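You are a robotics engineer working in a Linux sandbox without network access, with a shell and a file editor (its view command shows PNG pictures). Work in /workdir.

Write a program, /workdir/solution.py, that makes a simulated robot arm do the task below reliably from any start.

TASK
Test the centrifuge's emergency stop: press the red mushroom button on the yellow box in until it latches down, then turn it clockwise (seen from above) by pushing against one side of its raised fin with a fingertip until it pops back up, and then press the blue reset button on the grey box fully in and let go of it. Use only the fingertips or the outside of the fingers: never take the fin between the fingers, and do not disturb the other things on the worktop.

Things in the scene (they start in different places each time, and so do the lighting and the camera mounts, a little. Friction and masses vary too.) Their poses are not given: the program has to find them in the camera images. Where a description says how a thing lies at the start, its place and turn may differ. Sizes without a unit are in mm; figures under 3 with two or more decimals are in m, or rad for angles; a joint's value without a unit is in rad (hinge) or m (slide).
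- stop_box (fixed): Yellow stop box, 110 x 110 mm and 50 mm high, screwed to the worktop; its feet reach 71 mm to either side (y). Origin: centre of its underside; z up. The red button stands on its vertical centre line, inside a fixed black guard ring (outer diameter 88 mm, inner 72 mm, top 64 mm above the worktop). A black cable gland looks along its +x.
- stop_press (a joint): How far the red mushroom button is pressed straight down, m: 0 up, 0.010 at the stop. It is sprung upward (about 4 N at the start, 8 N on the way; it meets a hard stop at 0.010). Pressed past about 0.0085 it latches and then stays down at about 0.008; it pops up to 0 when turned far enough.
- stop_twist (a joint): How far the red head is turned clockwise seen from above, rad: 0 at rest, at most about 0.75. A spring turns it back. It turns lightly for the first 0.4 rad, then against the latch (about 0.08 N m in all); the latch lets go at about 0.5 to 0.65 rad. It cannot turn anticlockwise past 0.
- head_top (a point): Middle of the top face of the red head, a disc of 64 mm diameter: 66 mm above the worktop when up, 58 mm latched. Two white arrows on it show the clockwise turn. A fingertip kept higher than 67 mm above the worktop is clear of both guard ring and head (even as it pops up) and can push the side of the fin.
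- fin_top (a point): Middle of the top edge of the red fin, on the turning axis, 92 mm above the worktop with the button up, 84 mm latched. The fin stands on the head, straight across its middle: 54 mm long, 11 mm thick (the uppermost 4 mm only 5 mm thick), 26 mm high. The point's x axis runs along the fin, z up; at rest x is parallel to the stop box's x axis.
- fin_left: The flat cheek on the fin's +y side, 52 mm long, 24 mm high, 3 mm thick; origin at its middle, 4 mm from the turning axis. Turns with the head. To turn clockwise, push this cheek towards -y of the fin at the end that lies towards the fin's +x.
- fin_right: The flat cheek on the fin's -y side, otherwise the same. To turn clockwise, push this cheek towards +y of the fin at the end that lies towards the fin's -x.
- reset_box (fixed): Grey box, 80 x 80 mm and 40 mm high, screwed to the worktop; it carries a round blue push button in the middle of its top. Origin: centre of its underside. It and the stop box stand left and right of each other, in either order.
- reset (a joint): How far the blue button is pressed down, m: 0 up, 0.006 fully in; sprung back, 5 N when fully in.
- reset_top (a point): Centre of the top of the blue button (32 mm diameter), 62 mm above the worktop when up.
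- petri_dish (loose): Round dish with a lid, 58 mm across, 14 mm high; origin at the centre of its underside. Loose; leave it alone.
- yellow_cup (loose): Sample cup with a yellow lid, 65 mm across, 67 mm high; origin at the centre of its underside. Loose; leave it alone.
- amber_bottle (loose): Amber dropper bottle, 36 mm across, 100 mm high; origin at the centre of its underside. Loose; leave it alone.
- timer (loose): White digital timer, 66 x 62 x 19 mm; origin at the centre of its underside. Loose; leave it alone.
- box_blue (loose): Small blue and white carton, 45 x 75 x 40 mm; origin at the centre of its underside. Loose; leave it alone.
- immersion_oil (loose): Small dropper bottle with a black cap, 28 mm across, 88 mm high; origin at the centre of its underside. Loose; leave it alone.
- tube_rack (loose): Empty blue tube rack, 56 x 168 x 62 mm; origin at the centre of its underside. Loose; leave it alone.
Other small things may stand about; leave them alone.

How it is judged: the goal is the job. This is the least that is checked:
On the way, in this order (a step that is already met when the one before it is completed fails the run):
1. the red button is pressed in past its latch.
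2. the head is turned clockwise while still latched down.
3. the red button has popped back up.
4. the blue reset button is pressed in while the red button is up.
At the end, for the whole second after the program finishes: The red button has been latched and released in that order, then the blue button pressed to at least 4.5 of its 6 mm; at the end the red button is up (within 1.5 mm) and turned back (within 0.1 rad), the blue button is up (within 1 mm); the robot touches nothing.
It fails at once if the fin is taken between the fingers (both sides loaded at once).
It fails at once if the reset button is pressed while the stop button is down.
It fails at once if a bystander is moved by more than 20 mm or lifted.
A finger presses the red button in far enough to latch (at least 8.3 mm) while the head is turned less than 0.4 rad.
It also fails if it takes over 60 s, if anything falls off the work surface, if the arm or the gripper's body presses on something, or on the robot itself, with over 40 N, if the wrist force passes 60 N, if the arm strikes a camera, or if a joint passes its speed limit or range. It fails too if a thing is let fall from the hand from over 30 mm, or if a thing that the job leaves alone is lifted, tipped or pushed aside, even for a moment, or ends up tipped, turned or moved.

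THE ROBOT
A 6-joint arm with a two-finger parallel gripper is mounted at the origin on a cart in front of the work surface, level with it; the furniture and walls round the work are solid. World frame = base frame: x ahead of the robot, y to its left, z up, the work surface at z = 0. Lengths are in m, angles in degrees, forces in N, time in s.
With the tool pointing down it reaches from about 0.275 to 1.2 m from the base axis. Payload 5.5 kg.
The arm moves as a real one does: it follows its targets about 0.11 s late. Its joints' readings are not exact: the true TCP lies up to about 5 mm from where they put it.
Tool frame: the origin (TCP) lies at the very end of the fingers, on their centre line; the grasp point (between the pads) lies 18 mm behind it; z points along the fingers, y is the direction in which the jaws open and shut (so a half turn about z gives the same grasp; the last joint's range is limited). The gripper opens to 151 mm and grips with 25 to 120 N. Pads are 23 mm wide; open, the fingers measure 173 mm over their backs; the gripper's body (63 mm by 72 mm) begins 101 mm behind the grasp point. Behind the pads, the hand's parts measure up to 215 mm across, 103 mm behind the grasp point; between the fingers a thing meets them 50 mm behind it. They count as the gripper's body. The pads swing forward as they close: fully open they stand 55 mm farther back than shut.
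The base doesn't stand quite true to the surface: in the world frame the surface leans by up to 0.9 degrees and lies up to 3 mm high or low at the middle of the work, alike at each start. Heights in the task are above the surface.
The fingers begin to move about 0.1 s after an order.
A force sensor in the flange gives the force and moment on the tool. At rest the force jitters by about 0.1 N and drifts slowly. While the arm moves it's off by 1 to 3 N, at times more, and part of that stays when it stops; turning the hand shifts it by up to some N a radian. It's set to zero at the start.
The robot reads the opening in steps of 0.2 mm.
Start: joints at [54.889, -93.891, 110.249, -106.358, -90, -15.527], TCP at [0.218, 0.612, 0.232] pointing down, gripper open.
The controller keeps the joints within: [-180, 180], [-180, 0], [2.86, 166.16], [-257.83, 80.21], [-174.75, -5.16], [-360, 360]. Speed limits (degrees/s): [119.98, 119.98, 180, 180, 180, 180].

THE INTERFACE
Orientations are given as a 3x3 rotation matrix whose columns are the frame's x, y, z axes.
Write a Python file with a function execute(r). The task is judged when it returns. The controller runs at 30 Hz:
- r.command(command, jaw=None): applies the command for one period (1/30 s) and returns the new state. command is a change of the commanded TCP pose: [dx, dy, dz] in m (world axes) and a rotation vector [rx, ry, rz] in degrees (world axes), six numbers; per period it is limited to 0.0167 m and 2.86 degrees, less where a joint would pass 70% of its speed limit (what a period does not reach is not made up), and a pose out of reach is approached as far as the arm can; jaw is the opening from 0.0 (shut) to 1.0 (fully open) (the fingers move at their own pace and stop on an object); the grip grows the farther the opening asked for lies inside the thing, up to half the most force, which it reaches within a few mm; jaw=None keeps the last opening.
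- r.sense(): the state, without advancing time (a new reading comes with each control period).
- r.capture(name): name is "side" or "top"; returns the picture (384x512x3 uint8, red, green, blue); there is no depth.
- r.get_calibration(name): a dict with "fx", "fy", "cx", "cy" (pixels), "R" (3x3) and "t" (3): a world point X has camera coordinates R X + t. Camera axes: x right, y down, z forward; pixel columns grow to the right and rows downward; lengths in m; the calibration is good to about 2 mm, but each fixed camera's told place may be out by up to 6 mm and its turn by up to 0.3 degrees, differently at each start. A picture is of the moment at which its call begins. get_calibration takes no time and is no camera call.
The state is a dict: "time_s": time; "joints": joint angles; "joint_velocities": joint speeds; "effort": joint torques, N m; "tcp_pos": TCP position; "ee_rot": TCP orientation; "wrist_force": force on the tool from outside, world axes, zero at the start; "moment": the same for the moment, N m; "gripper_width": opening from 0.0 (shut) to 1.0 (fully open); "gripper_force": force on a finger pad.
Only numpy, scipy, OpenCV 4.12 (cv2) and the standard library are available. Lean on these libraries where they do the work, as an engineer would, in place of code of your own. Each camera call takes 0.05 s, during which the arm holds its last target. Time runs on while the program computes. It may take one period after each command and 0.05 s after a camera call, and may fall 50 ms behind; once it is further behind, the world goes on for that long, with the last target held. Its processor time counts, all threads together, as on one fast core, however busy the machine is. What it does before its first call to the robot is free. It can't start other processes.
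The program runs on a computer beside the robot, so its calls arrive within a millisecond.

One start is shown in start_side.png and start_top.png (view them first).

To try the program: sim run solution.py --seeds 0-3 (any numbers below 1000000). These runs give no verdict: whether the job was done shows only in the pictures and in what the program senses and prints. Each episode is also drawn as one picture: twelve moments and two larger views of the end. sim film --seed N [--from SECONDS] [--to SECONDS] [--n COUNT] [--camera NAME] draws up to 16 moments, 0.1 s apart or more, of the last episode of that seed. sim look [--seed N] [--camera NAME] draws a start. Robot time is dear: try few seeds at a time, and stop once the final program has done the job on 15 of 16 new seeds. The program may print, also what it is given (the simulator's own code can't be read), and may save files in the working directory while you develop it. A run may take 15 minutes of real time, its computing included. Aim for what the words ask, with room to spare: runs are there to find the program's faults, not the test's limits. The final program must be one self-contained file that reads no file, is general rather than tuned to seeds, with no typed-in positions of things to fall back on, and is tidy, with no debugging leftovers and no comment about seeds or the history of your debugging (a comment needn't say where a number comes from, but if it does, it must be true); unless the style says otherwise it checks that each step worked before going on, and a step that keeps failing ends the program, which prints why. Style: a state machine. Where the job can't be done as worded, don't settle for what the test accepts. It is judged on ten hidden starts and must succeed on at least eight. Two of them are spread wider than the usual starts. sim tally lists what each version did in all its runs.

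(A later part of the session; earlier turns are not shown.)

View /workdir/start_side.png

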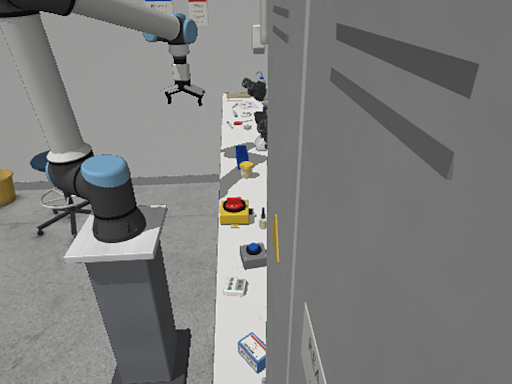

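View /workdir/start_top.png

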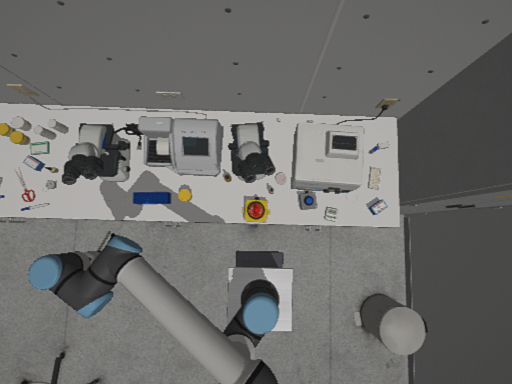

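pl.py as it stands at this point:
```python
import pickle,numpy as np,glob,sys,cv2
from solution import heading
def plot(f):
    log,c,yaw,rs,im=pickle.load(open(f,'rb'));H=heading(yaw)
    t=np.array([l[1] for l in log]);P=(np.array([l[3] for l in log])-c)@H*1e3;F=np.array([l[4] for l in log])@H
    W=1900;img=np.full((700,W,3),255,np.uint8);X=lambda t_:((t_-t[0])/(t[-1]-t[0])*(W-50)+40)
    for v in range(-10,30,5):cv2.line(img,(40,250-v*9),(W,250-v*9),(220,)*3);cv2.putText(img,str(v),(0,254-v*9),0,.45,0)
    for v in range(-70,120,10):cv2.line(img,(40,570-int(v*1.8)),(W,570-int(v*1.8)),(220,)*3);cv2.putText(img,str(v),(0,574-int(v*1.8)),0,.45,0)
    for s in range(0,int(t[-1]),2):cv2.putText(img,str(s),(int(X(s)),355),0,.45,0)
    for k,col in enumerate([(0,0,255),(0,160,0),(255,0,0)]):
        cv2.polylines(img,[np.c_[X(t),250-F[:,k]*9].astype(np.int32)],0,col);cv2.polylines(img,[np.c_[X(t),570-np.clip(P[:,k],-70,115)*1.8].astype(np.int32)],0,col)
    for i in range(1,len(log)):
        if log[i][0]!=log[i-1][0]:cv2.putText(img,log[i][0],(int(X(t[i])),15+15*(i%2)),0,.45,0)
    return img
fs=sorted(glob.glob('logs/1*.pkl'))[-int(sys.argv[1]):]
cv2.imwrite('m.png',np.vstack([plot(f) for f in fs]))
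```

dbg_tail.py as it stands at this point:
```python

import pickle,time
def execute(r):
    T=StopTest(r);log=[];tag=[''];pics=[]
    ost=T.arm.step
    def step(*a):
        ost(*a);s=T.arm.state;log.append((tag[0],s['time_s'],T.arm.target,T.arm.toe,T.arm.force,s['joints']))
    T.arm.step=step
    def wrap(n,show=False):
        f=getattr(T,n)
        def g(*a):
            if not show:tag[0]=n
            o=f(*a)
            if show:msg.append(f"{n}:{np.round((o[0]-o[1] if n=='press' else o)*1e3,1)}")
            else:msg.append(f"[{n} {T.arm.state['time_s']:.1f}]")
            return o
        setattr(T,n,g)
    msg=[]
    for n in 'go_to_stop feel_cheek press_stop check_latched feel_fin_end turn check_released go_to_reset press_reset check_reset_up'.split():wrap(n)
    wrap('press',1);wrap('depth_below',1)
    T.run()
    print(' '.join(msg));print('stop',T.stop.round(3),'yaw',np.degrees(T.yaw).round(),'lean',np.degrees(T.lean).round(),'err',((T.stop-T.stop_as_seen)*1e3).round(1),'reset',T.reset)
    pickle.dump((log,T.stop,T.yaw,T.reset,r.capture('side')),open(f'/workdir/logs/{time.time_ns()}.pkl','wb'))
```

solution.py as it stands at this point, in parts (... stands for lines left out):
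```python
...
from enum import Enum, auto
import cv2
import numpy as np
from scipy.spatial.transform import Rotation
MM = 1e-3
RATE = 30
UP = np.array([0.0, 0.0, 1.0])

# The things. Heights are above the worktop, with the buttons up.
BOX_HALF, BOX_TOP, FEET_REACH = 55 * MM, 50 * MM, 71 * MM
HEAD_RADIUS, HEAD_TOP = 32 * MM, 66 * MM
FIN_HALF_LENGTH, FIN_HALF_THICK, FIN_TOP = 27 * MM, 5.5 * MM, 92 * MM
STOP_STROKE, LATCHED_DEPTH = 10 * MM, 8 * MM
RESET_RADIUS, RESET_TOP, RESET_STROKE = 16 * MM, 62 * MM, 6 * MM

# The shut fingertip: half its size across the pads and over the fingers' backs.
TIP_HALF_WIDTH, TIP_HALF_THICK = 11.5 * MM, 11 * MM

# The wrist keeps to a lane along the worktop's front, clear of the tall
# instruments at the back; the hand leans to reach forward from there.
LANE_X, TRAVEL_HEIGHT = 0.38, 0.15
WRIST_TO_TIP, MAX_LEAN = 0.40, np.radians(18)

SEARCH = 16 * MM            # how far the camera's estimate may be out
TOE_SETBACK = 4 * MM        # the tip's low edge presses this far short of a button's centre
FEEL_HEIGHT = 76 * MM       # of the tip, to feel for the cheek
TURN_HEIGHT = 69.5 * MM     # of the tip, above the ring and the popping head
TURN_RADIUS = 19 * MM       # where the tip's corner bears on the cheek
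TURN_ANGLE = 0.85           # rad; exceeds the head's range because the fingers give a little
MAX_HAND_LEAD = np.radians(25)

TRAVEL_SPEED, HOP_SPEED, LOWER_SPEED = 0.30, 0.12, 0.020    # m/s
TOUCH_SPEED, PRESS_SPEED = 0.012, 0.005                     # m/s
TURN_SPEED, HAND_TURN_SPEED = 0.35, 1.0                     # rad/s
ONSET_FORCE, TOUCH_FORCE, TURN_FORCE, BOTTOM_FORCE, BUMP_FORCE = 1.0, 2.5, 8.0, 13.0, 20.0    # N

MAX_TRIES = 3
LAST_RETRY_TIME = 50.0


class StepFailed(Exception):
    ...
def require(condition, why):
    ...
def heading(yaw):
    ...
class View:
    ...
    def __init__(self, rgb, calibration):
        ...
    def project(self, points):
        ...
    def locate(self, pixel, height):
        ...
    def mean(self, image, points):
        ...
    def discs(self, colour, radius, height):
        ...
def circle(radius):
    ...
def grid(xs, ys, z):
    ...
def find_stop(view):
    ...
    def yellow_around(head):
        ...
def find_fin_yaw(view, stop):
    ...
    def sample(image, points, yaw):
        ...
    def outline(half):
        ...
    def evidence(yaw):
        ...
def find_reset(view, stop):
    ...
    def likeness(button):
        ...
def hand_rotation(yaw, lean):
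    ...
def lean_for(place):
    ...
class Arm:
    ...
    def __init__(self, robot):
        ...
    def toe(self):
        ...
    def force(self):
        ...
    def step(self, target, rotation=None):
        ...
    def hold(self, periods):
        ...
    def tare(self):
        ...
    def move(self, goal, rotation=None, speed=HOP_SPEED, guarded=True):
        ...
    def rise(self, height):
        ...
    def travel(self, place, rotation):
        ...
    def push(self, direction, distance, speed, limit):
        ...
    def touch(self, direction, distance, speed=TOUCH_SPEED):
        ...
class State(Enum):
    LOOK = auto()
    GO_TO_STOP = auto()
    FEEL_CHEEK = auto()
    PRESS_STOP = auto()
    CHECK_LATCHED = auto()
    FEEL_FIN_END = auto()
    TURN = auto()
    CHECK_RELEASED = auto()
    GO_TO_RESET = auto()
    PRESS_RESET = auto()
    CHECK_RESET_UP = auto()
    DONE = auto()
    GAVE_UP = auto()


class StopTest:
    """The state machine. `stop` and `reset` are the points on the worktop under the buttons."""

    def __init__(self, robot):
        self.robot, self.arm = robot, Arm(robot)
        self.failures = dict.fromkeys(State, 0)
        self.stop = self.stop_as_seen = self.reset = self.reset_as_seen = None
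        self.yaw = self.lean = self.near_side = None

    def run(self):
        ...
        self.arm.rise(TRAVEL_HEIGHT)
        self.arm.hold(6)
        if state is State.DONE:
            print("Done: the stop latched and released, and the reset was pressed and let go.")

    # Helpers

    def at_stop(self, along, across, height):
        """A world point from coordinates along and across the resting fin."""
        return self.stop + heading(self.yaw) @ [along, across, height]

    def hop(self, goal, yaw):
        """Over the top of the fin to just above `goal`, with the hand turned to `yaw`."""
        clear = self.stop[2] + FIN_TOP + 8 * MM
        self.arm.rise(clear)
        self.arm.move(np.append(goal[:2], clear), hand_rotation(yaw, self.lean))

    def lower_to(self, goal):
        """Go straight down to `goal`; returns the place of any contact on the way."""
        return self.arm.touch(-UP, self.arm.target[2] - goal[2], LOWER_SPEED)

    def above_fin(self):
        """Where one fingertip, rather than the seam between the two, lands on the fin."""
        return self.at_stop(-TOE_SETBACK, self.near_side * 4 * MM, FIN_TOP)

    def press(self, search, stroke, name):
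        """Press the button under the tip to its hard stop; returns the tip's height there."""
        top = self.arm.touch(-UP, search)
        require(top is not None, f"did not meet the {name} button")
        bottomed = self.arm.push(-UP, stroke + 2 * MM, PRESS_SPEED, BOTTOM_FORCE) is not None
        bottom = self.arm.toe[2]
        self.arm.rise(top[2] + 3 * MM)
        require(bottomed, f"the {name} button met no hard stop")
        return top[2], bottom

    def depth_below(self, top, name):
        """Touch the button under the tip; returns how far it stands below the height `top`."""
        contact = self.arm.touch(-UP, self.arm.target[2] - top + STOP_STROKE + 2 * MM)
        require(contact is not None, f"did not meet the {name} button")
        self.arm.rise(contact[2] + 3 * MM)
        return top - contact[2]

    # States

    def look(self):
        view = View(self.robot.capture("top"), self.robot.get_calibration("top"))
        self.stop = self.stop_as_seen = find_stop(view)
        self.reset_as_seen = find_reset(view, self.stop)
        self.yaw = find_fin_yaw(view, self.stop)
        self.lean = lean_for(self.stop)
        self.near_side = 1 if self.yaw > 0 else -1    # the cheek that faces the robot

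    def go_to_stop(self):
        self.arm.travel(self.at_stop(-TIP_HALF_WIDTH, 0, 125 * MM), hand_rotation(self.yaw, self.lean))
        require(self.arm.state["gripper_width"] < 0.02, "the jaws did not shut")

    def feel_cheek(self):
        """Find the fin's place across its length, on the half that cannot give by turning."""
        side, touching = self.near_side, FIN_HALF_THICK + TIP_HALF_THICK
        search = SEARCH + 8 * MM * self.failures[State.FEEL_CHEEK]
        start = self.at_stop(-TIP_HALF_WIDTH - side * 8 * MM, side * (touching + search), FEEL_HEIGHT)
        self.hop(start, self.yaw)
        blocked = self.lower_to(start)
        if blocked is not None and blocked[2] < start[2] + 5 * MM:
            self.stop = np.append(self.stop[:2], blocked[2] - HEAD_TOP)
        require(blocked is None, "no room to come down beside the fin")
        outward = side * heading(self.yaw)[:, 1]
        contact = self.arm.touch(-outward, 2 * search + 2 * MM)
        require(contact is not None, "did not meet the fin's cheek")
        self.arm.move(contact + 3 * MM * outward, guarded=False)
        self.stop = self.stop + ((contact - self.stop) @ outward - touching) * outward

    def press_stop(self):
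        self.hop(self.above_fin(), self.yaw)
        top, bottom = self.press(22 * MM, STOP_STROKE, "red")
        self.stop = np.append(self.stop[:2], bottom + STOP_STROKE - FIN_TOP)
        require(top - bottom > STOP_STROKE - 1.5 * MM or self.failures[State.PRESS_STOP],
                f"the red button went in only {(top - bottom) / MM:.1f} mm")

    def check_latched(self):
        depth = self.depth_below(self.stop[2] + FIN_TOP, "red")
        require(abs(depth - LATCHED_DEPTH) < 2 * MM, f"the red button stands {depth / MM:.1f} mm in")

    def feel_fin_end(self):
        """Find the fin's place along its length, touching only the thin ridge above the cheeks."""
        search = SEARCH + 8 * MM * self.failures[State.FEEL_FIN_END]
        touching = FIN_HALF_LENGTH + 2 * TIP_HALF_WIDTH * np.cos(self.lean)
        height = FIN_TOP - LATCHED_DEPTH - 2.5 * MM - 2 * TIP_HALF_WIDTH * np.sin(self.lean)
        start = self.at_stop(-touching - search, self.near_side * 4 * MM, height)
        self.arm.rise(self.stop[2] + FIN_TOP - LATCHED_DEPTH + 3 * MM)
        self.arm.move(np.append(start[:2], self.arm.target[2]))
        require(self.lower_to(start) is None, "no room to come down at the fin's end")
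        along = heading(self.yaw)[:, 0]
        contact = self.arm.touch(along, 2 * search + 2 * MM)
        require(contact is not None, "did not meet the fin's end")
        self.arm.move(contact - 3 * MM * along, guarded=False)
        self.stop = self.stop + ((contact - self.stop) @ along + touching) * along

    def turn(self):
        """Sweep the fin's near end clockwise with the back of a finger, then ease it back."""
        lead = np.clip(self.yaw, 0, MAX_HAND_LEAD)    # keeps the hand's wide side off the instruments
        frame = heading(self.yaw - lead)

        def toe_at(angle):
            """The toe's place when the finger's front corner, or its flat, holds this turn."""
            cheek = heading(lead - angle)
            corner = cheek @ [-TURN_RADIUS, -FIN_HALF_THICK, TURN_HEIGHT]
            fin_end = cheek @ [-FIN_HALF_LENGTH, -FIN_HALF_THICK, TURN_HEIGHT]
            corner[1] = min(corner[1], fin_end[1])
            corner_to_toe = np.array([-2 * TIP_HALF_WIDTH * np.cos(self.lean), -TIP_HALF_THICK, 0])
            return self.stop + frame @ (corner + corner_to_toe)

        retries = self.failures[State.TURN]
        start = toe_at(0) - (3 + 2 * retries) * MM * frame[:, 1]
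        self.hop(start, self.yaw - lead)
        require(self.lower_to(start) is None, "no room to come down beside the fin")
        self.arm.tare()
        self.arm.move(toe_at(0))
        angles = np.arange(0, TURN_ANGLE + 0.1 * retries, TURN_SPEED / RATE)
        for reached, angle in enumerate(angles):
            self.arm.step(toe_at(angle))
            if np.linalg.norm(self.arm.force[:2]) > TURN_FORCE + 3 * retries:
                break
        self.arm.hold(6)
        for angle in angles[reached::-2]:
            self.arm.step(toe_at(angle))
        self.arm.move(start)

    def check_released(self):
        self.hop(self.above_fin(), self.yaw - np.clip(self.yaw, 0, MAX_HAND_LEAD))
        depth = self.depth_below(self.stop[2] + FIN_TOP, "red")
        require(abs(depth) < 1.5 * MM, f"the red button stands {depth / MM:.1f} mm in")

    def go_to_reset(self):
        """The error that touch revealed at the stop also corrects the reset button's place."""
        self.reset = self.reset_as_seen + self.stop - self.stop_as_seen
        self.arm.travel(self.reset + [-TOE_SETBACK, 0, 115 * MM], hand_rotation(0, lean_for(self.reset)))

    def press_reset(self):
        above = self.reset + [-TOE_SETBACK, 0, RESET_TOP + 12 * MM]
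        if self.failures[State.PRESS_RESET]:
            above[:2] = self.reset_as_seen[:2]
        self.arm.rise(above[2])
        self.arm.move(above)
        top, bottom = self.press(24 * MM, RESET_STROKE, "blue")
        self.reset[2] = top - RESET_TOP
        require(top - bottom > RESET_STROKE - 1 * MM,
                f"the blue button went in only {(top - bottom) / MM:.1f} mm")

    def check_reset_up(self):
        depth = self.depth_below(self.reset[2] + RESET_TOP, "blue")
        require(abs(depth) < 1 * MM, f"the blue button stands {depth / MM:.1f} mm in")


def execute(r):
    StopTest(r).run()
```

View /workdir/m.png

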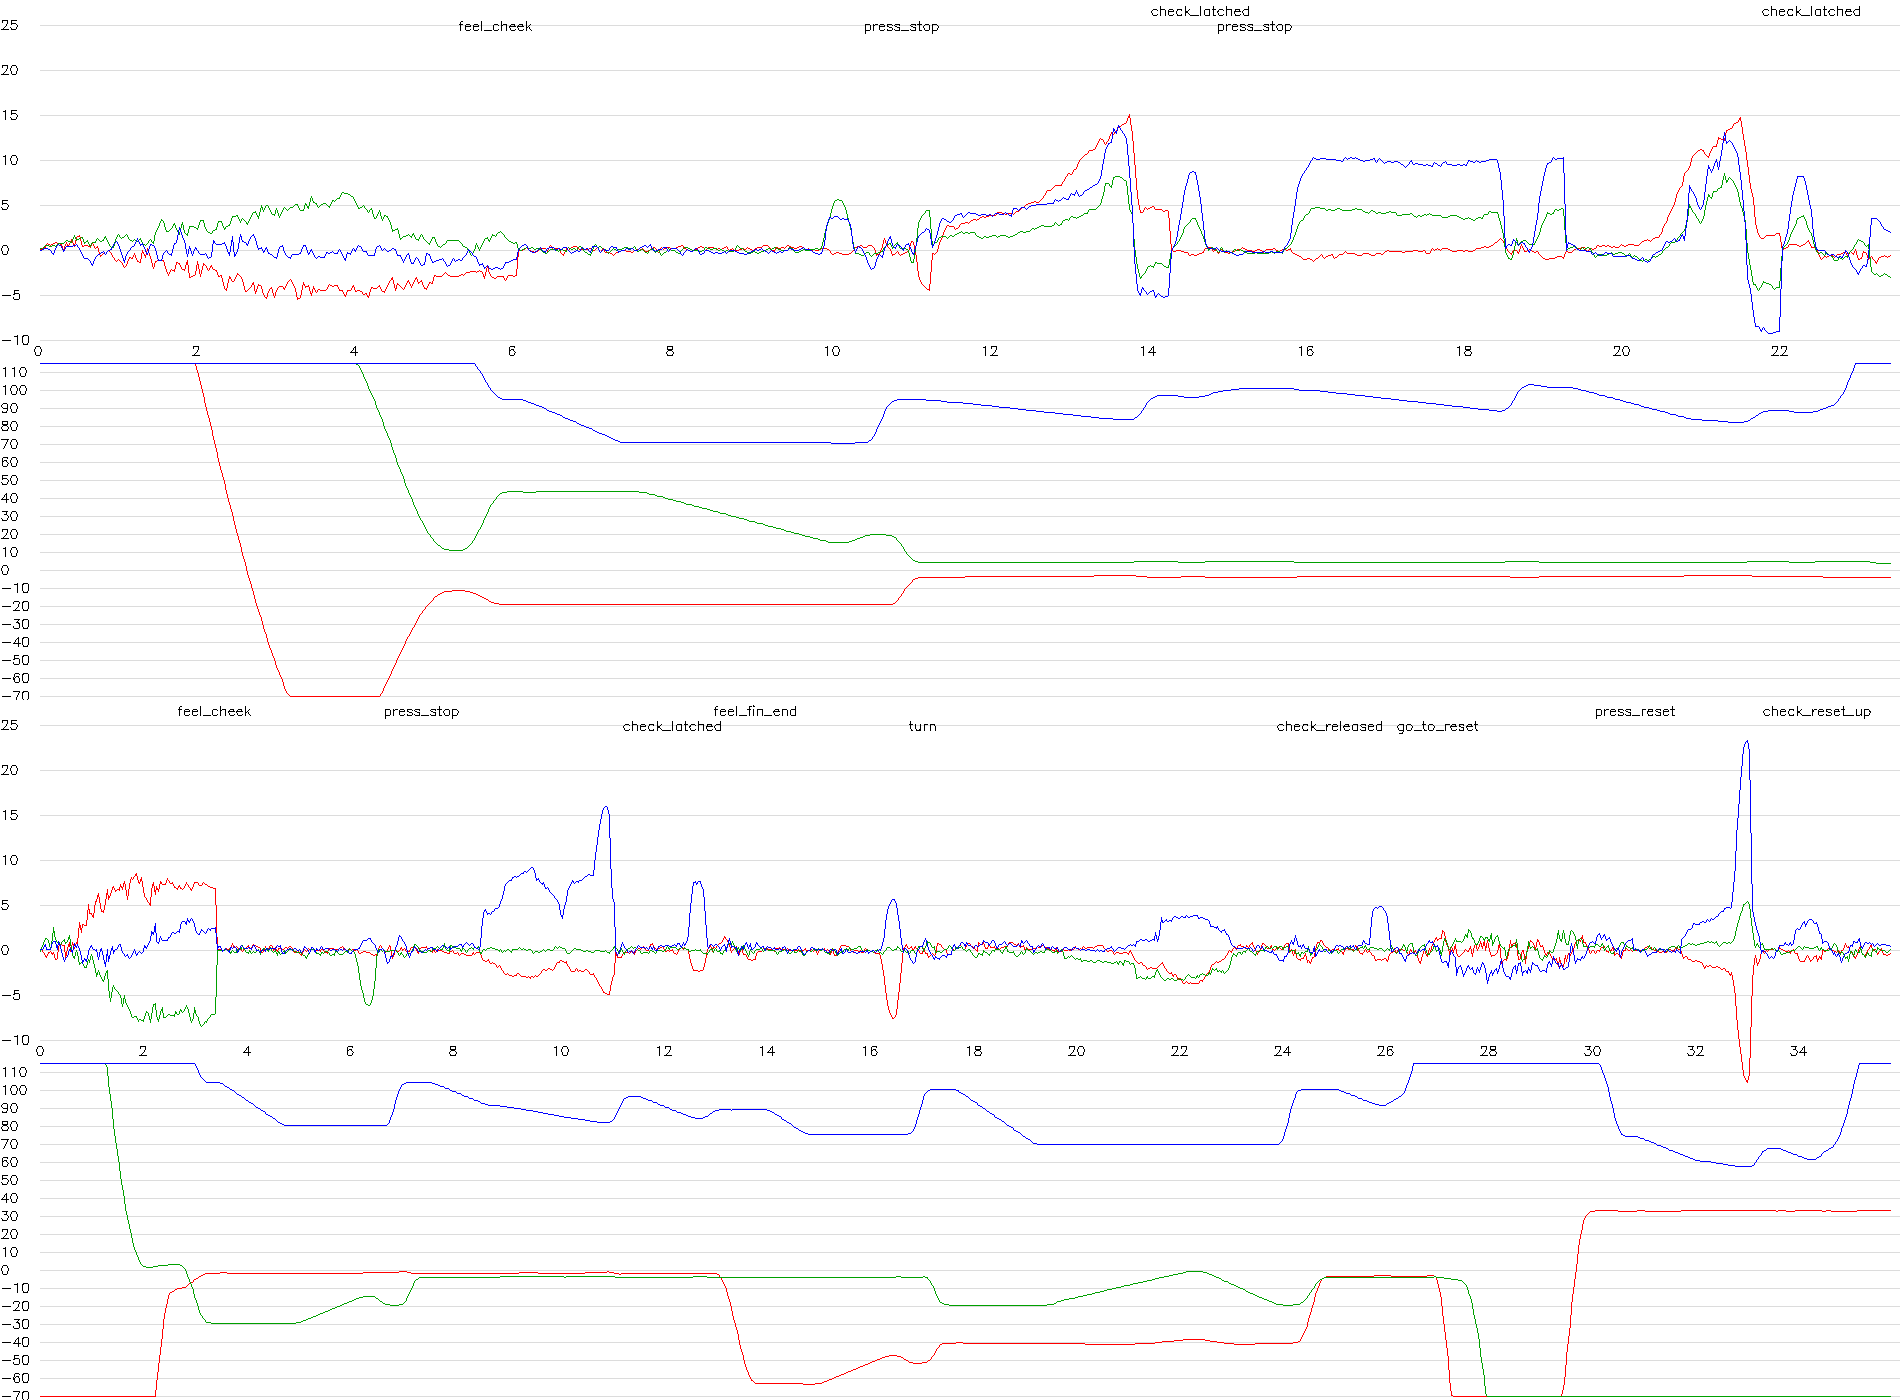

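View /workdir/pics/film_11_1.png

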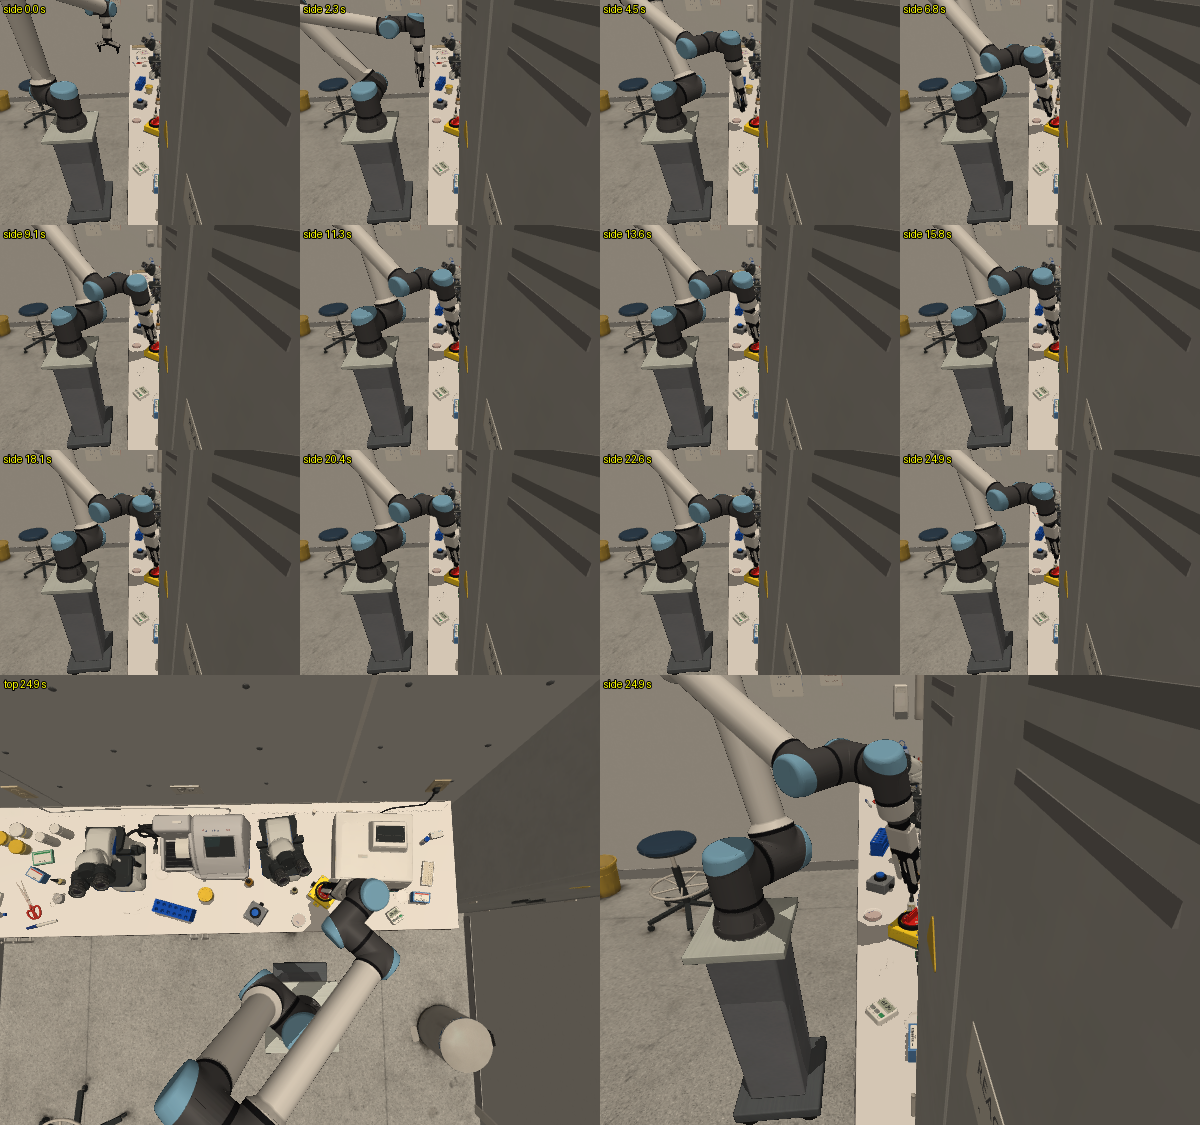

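```bash
cd /workdir; python3 - <<'E'
s=open('solution.py').read()
a=s.index('class StopTest:');head=s[:a];body=s[a:]
b=body.index('    # Helpers');c=body.index('def execute')
new='''    # Helpers

    def at_stop(self, along, across, height):
        """A world point from coordinates along and across the resting fin."""
        return self.stop + heading(self.yaw) @ [along, across, height]

    def hop(self, goal, yaw):
        """Over the top of the fin to just above `goal`, with the hand turned to `yaw`."""
        clear = self.stop[2] + FIN_TOP + 10 * MM
        self.arm.rise(clear)
        self.arm.move(np.append(goal[:2], clear), hand_rotation(yaw, self.lean))

    def hop_onto_fin(self):
        self.hop(self.at_stop(-TOE_SETBACK, 0, FIN_TOP), self.hand_yaw)

    def lower_to(self, goal):
        """Go straight down to `goal`; returns the place of any contact on the way."""
        return self.arm.touch(-UP, self.arm.target[2] - goal[2], LOWER_SPEED)

    def press(self, name, stroke, bottom_force):
        """Press the button below to its hard stop; returns the heights of first contact and of the stop."""
        top = self.arm.touch(-UP, 24 * MM)
        require(top is not None, f"did not meet the {name} button")
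        bottomed = self.arm.push(-UP, stroke + 2 * MM, PRESS_SPEED, bottom_force) is not None
        bottom = self.arm.toe[2]
        self.arm.rise(top[2] + 3 * MM)
        require(bottomed, f"the {name} button met no hard stop")
        return top[2], bottom

    def check_depth(self, name, top, expected, tolerance):
        """Touch the button below and check how far it stands under the height `top`."""
        contact = self.arm.touch(-UP, self.arm.target[2] - top + STOP_STROKE)
        require(contact is not None, f"did not meet the {name} button")
        self.arm.rise(contact[2] + 3 * MM)
        depth = top - contact[2]
        require(abs(depth - expected) < tolerance, f"the {name} button stands {depth / MM:.1f} mm in")
        return depth

    def cheek_start(self):
        """Beside the half of the cheek that cannot give way by turning; also the gap left to it."""
        gap = SEARCH + 8 * MM * self.failures[State.FEEL_CHEEK]
        across = self.side * (FIN_HALF_THICK + TIP_HALF_THICK + gap)
        return self.at_stop(-TIP_HALF_WIDTH - self.side * 8 * MM, across, FEEL_HEIGHT), gap

    # States

    def look(self):
        view = View(self.robot.capture("top"), self.robot.get_calibration("top"))
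        self.stop = self.stop_as_seen = find_stop(view)
        self.reset_as_seen = find_reset(view, self.stop)
        self.yaw = find_fin_yaw(view, self.stop)
        self.lean = lean_for(self.stop)
        # Both choices keep the wide side of the hand away from the instruments.
        self.hand_yaw = self.yaw - np.clip(self.yaw, 0, MAX_HAND_LEAD)
        self.side = 1 if self.yaw > RIGHT_CHEEK_BELOW else -1

    def go_to_stop(self):
        start, _ = self.cheek_start()
        self.arm.travel(np.append(start[:2], 125 * MM), hand_rotation(self.yaw, self.lean))
        require(self.arm.state["gripper_width"] < 0.02, "the jaws did not shut")

    def feel_cheek(self):
        """Find the fin's place across its length with the flat back of a finger."""
        start, gap = self.cheek_start()
        self.hop(start, self.yaw)
        blocked = self.lower_to(start)
        if blocked is not None and blocked[2] < start[2] + 5 * MM:    # on the head: it stands higher
            self.stop = np.append(self.stop[:2], blocked[2] - HEAD_TOP)
        require(blocked is None, "no room to come down beside the fin")
        outward = self.side * heading(self.yaw)[:, 1]
        contact = self.arm.touch(-outward, 2 * gap + 2 * MM)
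        require(contact is not None, "did not meet the fin's cheek")
        self.arm.move(contact + 3 * MM * outward, guarded=False)
        self.stop = self.stop + ((contact - start) @ outward + gap) * outward

    def press_stop(self):
        self.hop_onto_fin()
        top, bottom = self.press("red", STOP_STROKE, STOP_BOTTOM_FORCE)
        released_top = max(top, bottom + STOP_STROKE)    # on a retry it may be latched already
        self.stop = np.append(self.stop[:2], released_top - FIN_TOP)

    def check_latched(self):
        self.latched_depth = self.check_depth("red", self.stop[2] + FIN_TOP, LATCHED_DEPTH, 2 * MM)

    def feel_fin_end(self):
        """Find the fin's place along its length, touching only the thin ridge above the cheeks."""
        gap = SEARCH + 8 * MM * self.failures[State.FEEL_FIN_END]
        ridge_top = FIN_TOP - self.latched_depth
        touching = FIN_HALF_LENGTH + RIDGE_HALF_THICK * np.tan(self.yaw - self.hand_yaw)
        toe_to_front_edge = 2 * TIP_HALF_WIDTH * hand_rotation(self.hand_yaw, self.lean)[:, 0]
        start = self.at_stop(-touching - gap, 0, ridge_top - 2.5 * MM) - toe_to_front_edge
        self.arm.rise(self.stop[2] + ridge_top + 3 * MM)
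        self.arm.move(np.append(start[:2], self.arm.target[2]))
        require(self.lower_to(start) is None, "no room to come down at the fin's end")
        along = heading(self.yaw)[:, 0]
        contact = self.arm.touch(along, 2 * gap + 2 * MM)
        require(contact is not None, "did not meet the fin's end")
        self.arm.move(contact - 3 * MM * along, guarded=False)
        self.stop = self.stop + ((contact - start) @ along - gap) * along

    def turn(self):
        """Sweep the fin's near end clockwise with the back of a finger, then ease it back."""
        frame = heading(self.hand_yaw)
        corner_to_toe = np.array([-2 * TIP_HALF_WIDTH * np.cos(self.lean), -TIP_HALF_THICK, 0])

        def toe_at(angle):
            """Where the finger holds this turn: with its front corner, or its flat on the fin's end."""
            fin = heading(self.yaw - self.hand_yaw - angle)
            corner = fin @ [-TURN_RADIUS, -FIN_HALF_THICK, TURN_HEIGHT]
            fin_end = fin @ [-FIN_HALF_LENGTH, -FIN_HALF_THICK, TURN_HEIGHT]
            corner[1] = min(corner[1], fin_end[1])
            return self.stop + frame @ (corner + corner_to_toe)

        retries = self.failures[State.TURN]
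        start = toe_at(0) - (4 + 2 * retries) * MM * frame[:, 1]
        self.hop(start, self.hand_yaw)
        require(self.lower_to(start) is None, "no room to come down beside the fin")
        self.arm.tare()
        self.arm.move(toe_at(0))
        path = []
        for angle in np.arange(0, TURN_ANGLE + 0.1 * retries, TURN_SPEED / RATE):
            path.append(toe_at(angle))
            self.arm.step(path[-1])
            if np.linalg.norm(self.arm.force[:2]) > TURN_FORCE + 3 * retries:
                break
        self.arm.hold(5)
        lift = 6 * MM * UP    # go up with the head, so that friction cannot hold it down
        self.arm.move(path[-1] + lift)
        for place in path[::-2]:
            self.arm.step(place + lift)
        self.arm.move(start + lift)

    def check_released(self):
        self.hop_onto_fin()
        self.check_depth("red", self.stop[2] + FIN_TOP, 0, 1.5 * MM)

    def go_to_reset(self):
        """The error that touch revealed at the stop also corrects the reset button's place."""
        self.reset = self.reset_as_seen + self.stop - self.stop_as_seen
        self.arm.travel(self.reset + [-TOE_SETBACK, 0, 120 * MM], hand_rotation(0, lean_for(self.reset)))

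    def press_reset(self):
        above = self.reset + [-TOE_SETBACK, 0, RESET_TOP + 12 * MM]
        if self.failures[State.PRESS_RESET]:    # try halfway back to where the camera saw it
            above[:2] += (self.reset_as_seen - self.reset)[:2] / 2
        self.arm.rise(above[2])
        self.arm.move(above)
        self.reset_top, bottom = self.press("blue", RESET_STROKE, RESET_BOTTOM_FORCE)
        stroke = self.reset_top - bottom
        require(stroke > RESET_STROKE - 0.5 * MM, f"the blue button went in only {stroke / MM:.1f} mm")

    def check_reset_up(self):
        self.check_depth("blue", self.reset_top, 0, 1 * MM)


'''
body=body[:b]+new+body[c:]
body=body.replace("self.yaw = self.lean = self.near_side = None","self.yaw = self.hand_yaw = self.lean = self.side = None\n        self.latched_depth = self.reset_top = None")
head=head.replace("STOP_STROKE, LATCHED","RIDGE_HALF_THICK = 2.5 * MM\nSTOP_STROKE, LATCHED")
head=head.replace("TURN_ANGLE = 0.85           #","TURN_ANGLE = 0.9            #")
head=head.replace("MAX_HAND_LEAD = np.radians(25)\n","MAX_HAND_LEAD = np.radians(55)          # most that the hand is turned clockwise of the fin\nRIGHT_CHEEK_BELOW = np.radians(-30)     # fin yaw below which the right cheek is felt, not the left\n")
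head=head.replace("ONSET_FORCE, TOUCH_FORCE, TURN_FORCE, BOTTOM_FORCE, BUMP_FORCE = 1.0, 2.5, 8.0, 13.0, 20.0    # N","ONSET_FORCE, TOUCH_FORCE, TURN_FORCE = 1.0, 2.5, 8.0        # N\nSTOP_BOTTOM_FORCE, RESET_BOTTOM_FORCE = 13.0, 10.0          # N\nBUMP_FORCE = 20.0                                           # N")
open('solution.py','w').write(head+body)
E
sed -i "s/wrap('depth_below',1)/wrap('check_depth',1)/" dbg_tail.py; rm logs/1*; cat solution.py dbg_tail.py > dbg.py; sim run dbg.py --seeds 1; sim run dbg.py --seeds 109; python3 pl.py 2
```

View /workdir/m.png

```text
seed 1: ran (41.33 s)
  peaks (forces smoothed over 0.04 s; joint_speed as a share of its limit): {'wrist_N': 23.29, 'joint_speed': 0.42}
  printed:
    Done: the stop latched and released, and the reset was pressed and let go.
    [go_to_stop 5.3] [feel_cheek 10.3] press:10.9 [press_stop 16.0] check_depth:7.2 [check_latched 17.8] [feel_fin_end 21.1] [turn 27.9] check_depth:-0.0 [check_released 30.4] [go_to_reset 33.9] press:6.7 [press_reset 37.5] check_depth:-0.0 [check_reset_up 38.7]
    stop [ 0.539 -0.116 -0.001] yaw 52.0 lean 18.0 err [  4.8 -11.5  -1.4] reset [ 0.45330816  0.18685633 -0.00137164]
seed 1 drawn, picture: /workdir/pics/film_12_1.png
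1 run
seed 109: ran (41.23 s)
  peaks (forces smoothed over 0.04 s; joint_speed as a share of its limit): {'wrist_N': 21.71, 'joint_speed': 0.39}
  printed:
    Done: the stop latched and released, and the reset was pressed and let go.
    [go_to_stop 4.7] [feel_cheek 9.5] press:10.9 [press_stop 14.2] check_depth:7.6 [check_latched 16.0] [feel_fin_end 19.7] [turn 27.4] check_depth:-0.0 [check_released 29.9] [go_to_reset 33.8] press:6.7 [press_reset 37.4] check_depth:0.0 [check_reset_up 38.6]
    stop [ 0.466  0.015 -0.002] yaw -48.0 lean 12.0 err [ 5.7  6.4 -2.1] reset [ 0.44667985 -0.25695959 -0.00214493]
seed 109 drawn, picture: /workdir/pics/film_13_109.png
1 run
```

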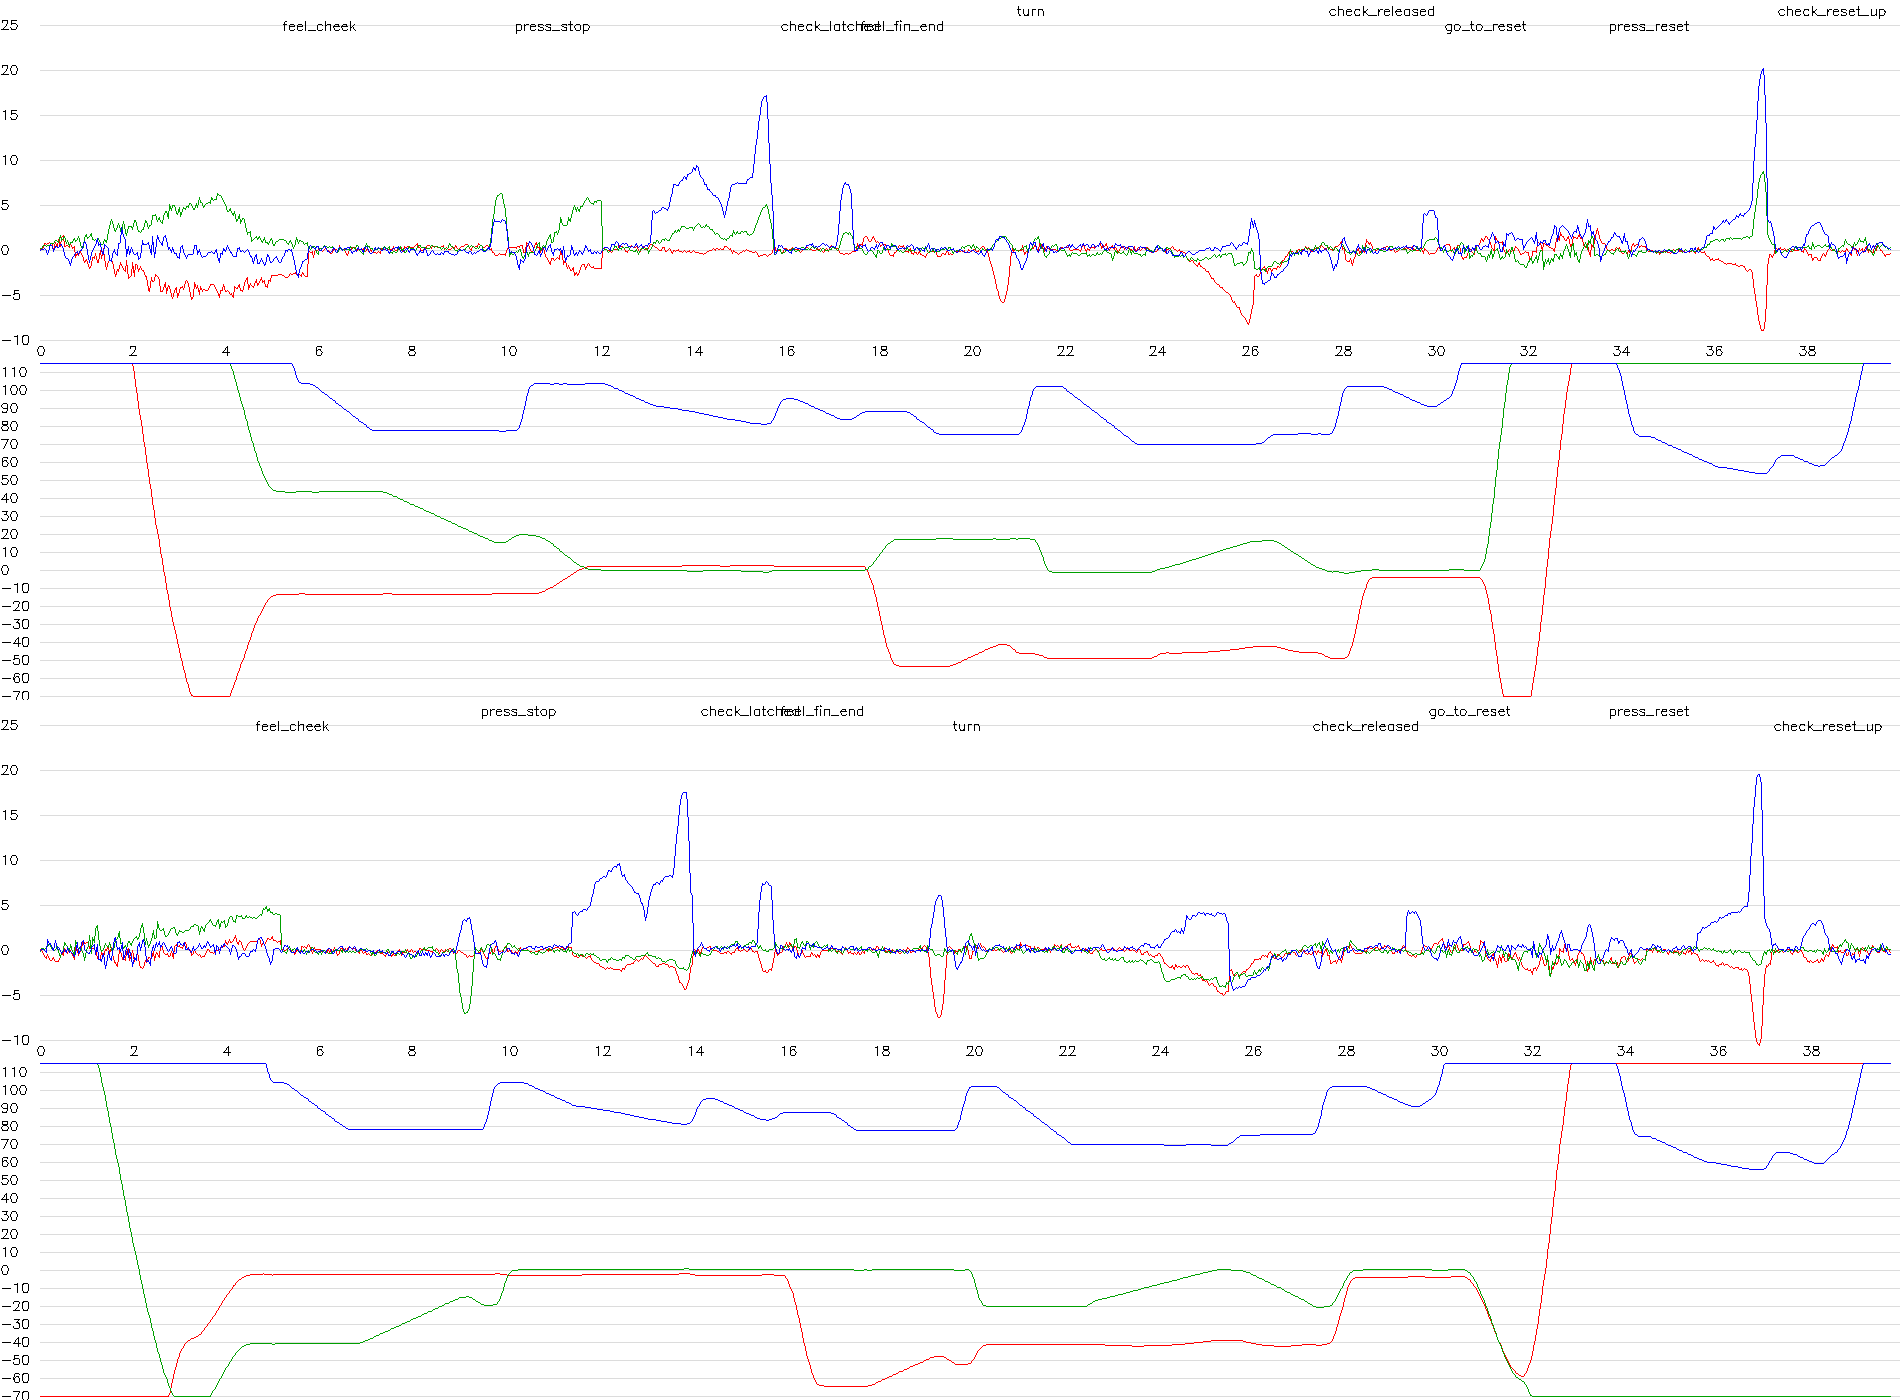

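```bash
cd /workdir; python3 - <<'E'
s=open('solution.py').read()
a=s.index('            """Where the finger holds');b=s.index('        retries = self.failures[State.TURN]')
s=s[:a]+'''            """Where the finger holds this turn without sliding on the cheek.

            While the hand is turned clockwise of the fin, the finger's flat bears on
            the cheek's end; after that, its front corner bears farther in.
            """
            lead = self.yaw - self.hand_yaw - angle
            radius = FIN_HALF_LENGTH if lead > 0 else TURN_RADIUS
            contact = heading(lead) @ [-radius, -FIN_HALF_THICK, TURN_HEIGHT]
            return self.stop + frame @ (contact + [radius - TURN_RADIUS, 0, 0] + corner_to_toe)

'''+s[b:]
s=s.replace('''            if np.linalg.norm(self.arm.force[:2]) > TURN_FORCE + 3 * retries:
                break''','''            resistance = -self.arm.force @ heading(self.yaw - angle)[:, 1]
            if resistance > TURN_FORCE + 3 * retries or np.linalg.norm(self.arm.force) > BUMP_FORCE:
                break''')
s=s.replace("SEARCH = 16 * MM ","SEARCH = 18 * MM ").replace("TURN_FORCE = 1.0, 2.5, 8.0 ","TURN_FORCE = 1.0, 2.5, 9.0 ")
open('solution.py','w').write(s)
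E
rm logs/1*; cat solution.py dbg_tail.py > dbg.py; for s in 1 104 102 118; do sim run dbg.py --seeds $s; done; python3 pl.py 4
```

View /workdir/m.png

```text
seed 1: ran (42.8 s)
  peaks (forces smoothed over 0.04 s; joint_speed as a share of its limit): {'wrist_N': 23.37, 'joint_speed': 0.42}
  printed:
    Done: the stop latched and released, and the reset was pressed and let go.
    [go_to_stop 5.3] [feel_cheek 10.4] press:10.9 [press_stop 16.2] check_depth:7.2 [check_latched 17.9] [feel_fin_end 21.5] [turn 29.2] check_depth:-0.0 [check_released 31.8] [go_to_reset 35.3] press:6.7 [press_reset 38.9] check_depth:-0.0 [check_reset_up 40.2]
    stop [ 0.539 -0.116 -0.001] yaw 52.0 lean 18.0 err [  4.8 -11.5  -1.4] reset [ 0.45330968  0.18684557 -0.00136967]
seed 1 drawn, picture: /workdir/pics/film_14_1.png
1 run
seed 104: ran (42.27 s)
  peaks (forces smoothed over 0.04 s; joint_speed as a share of its limit): {'wrist_N': 22.42, 'joint_speed': 0.43}
  printed:
    Done: the stop latched and released, and the reset was pressed and let go.
    [go_to_stop 5.1] [feel_cheek 10.0] press:11.2 [press_stop 15.5] check_depth:7.6 [check_latched 17.2] [feel_fin_end 21.5] [turn 29.2] check_depth:-0.0 [check_released 31.8] [go_to_reset 34.8] press:6.7 [press_reset 38.4] check_depth:-0.1 [check_reset_up 39.6]
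    stop [ 0.497 -0.134 -0.001] yaw 42.0 lean 16.0 err [ 7.3 -4.3 -1.4] reset [ 0.46753747  0.09570356 -0.00140284]
seed 104 drawn, picture: /workdir/pics/film_15_104.png
1 run
seed 102: ran (42.0 s)
  peaks (forces smoothed over 0.04 s; joint_speed as a share of its limit): {'wrist_N': 22.23, 'joint_speed': 0.43}
  printed:
    Done: the stop latched and released, and the reset was pressed and let go.
    [go_to_stop 4.7] [feel_cheek 9.8] press:11.2 [press_stop 14.5] check_depth:7.5 [check_latched 16.2] [feel_fin_end 20.0] [turn 27.8] check_depth:0.2 [check_released 30.3] [go_to_reset 34.5] press:6.6 [press_reset 38.1] check_depth:-0.0 [check_reset_up 39.4]
    stop [ 0.494 -0.169 -0.001] yaw -23.0 lean 17.0 err [-6.4 -8.2 -1.3] reset [ 0.43322682  0.28941225 -0.00125079]
seed 102 drawn, picture: /workdir/pics/film_16_102.png
1 run
seed 118: ran (43.0 s)
  peaks (forces smoothed over 0.04 s; joint_speed as a share of its limit): {'wrist_N': 23.85, 'joint_speed': 0.47}
  printed:
    Done: the stop latched and released, and the reset was pressed and let go.
    [go_to_stop 5.8] [feel_cheek 9.9] press:10.9 [press_stop 14.6] check_depth:7.6 [check_latched 16.3] [feel_fin_end 20.8] [turn 28.5] check_depth:-0.1 [check_released 31.0] [go_to_reset 35.5] press:7.0 [press_reset 39.2] check_depth:-0.0 [check_reset_up 40.4]
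    stop [ 0.463 -0.259 -0.001] yaw -40.0 lean 11.0 err [ 3.6 -5.3 -1.3] reset [ 0.50588654  0.1397998  -0.00134783]
seed 118 drawn, picture: /workdir/pics/film_17_118.png
1 run
```

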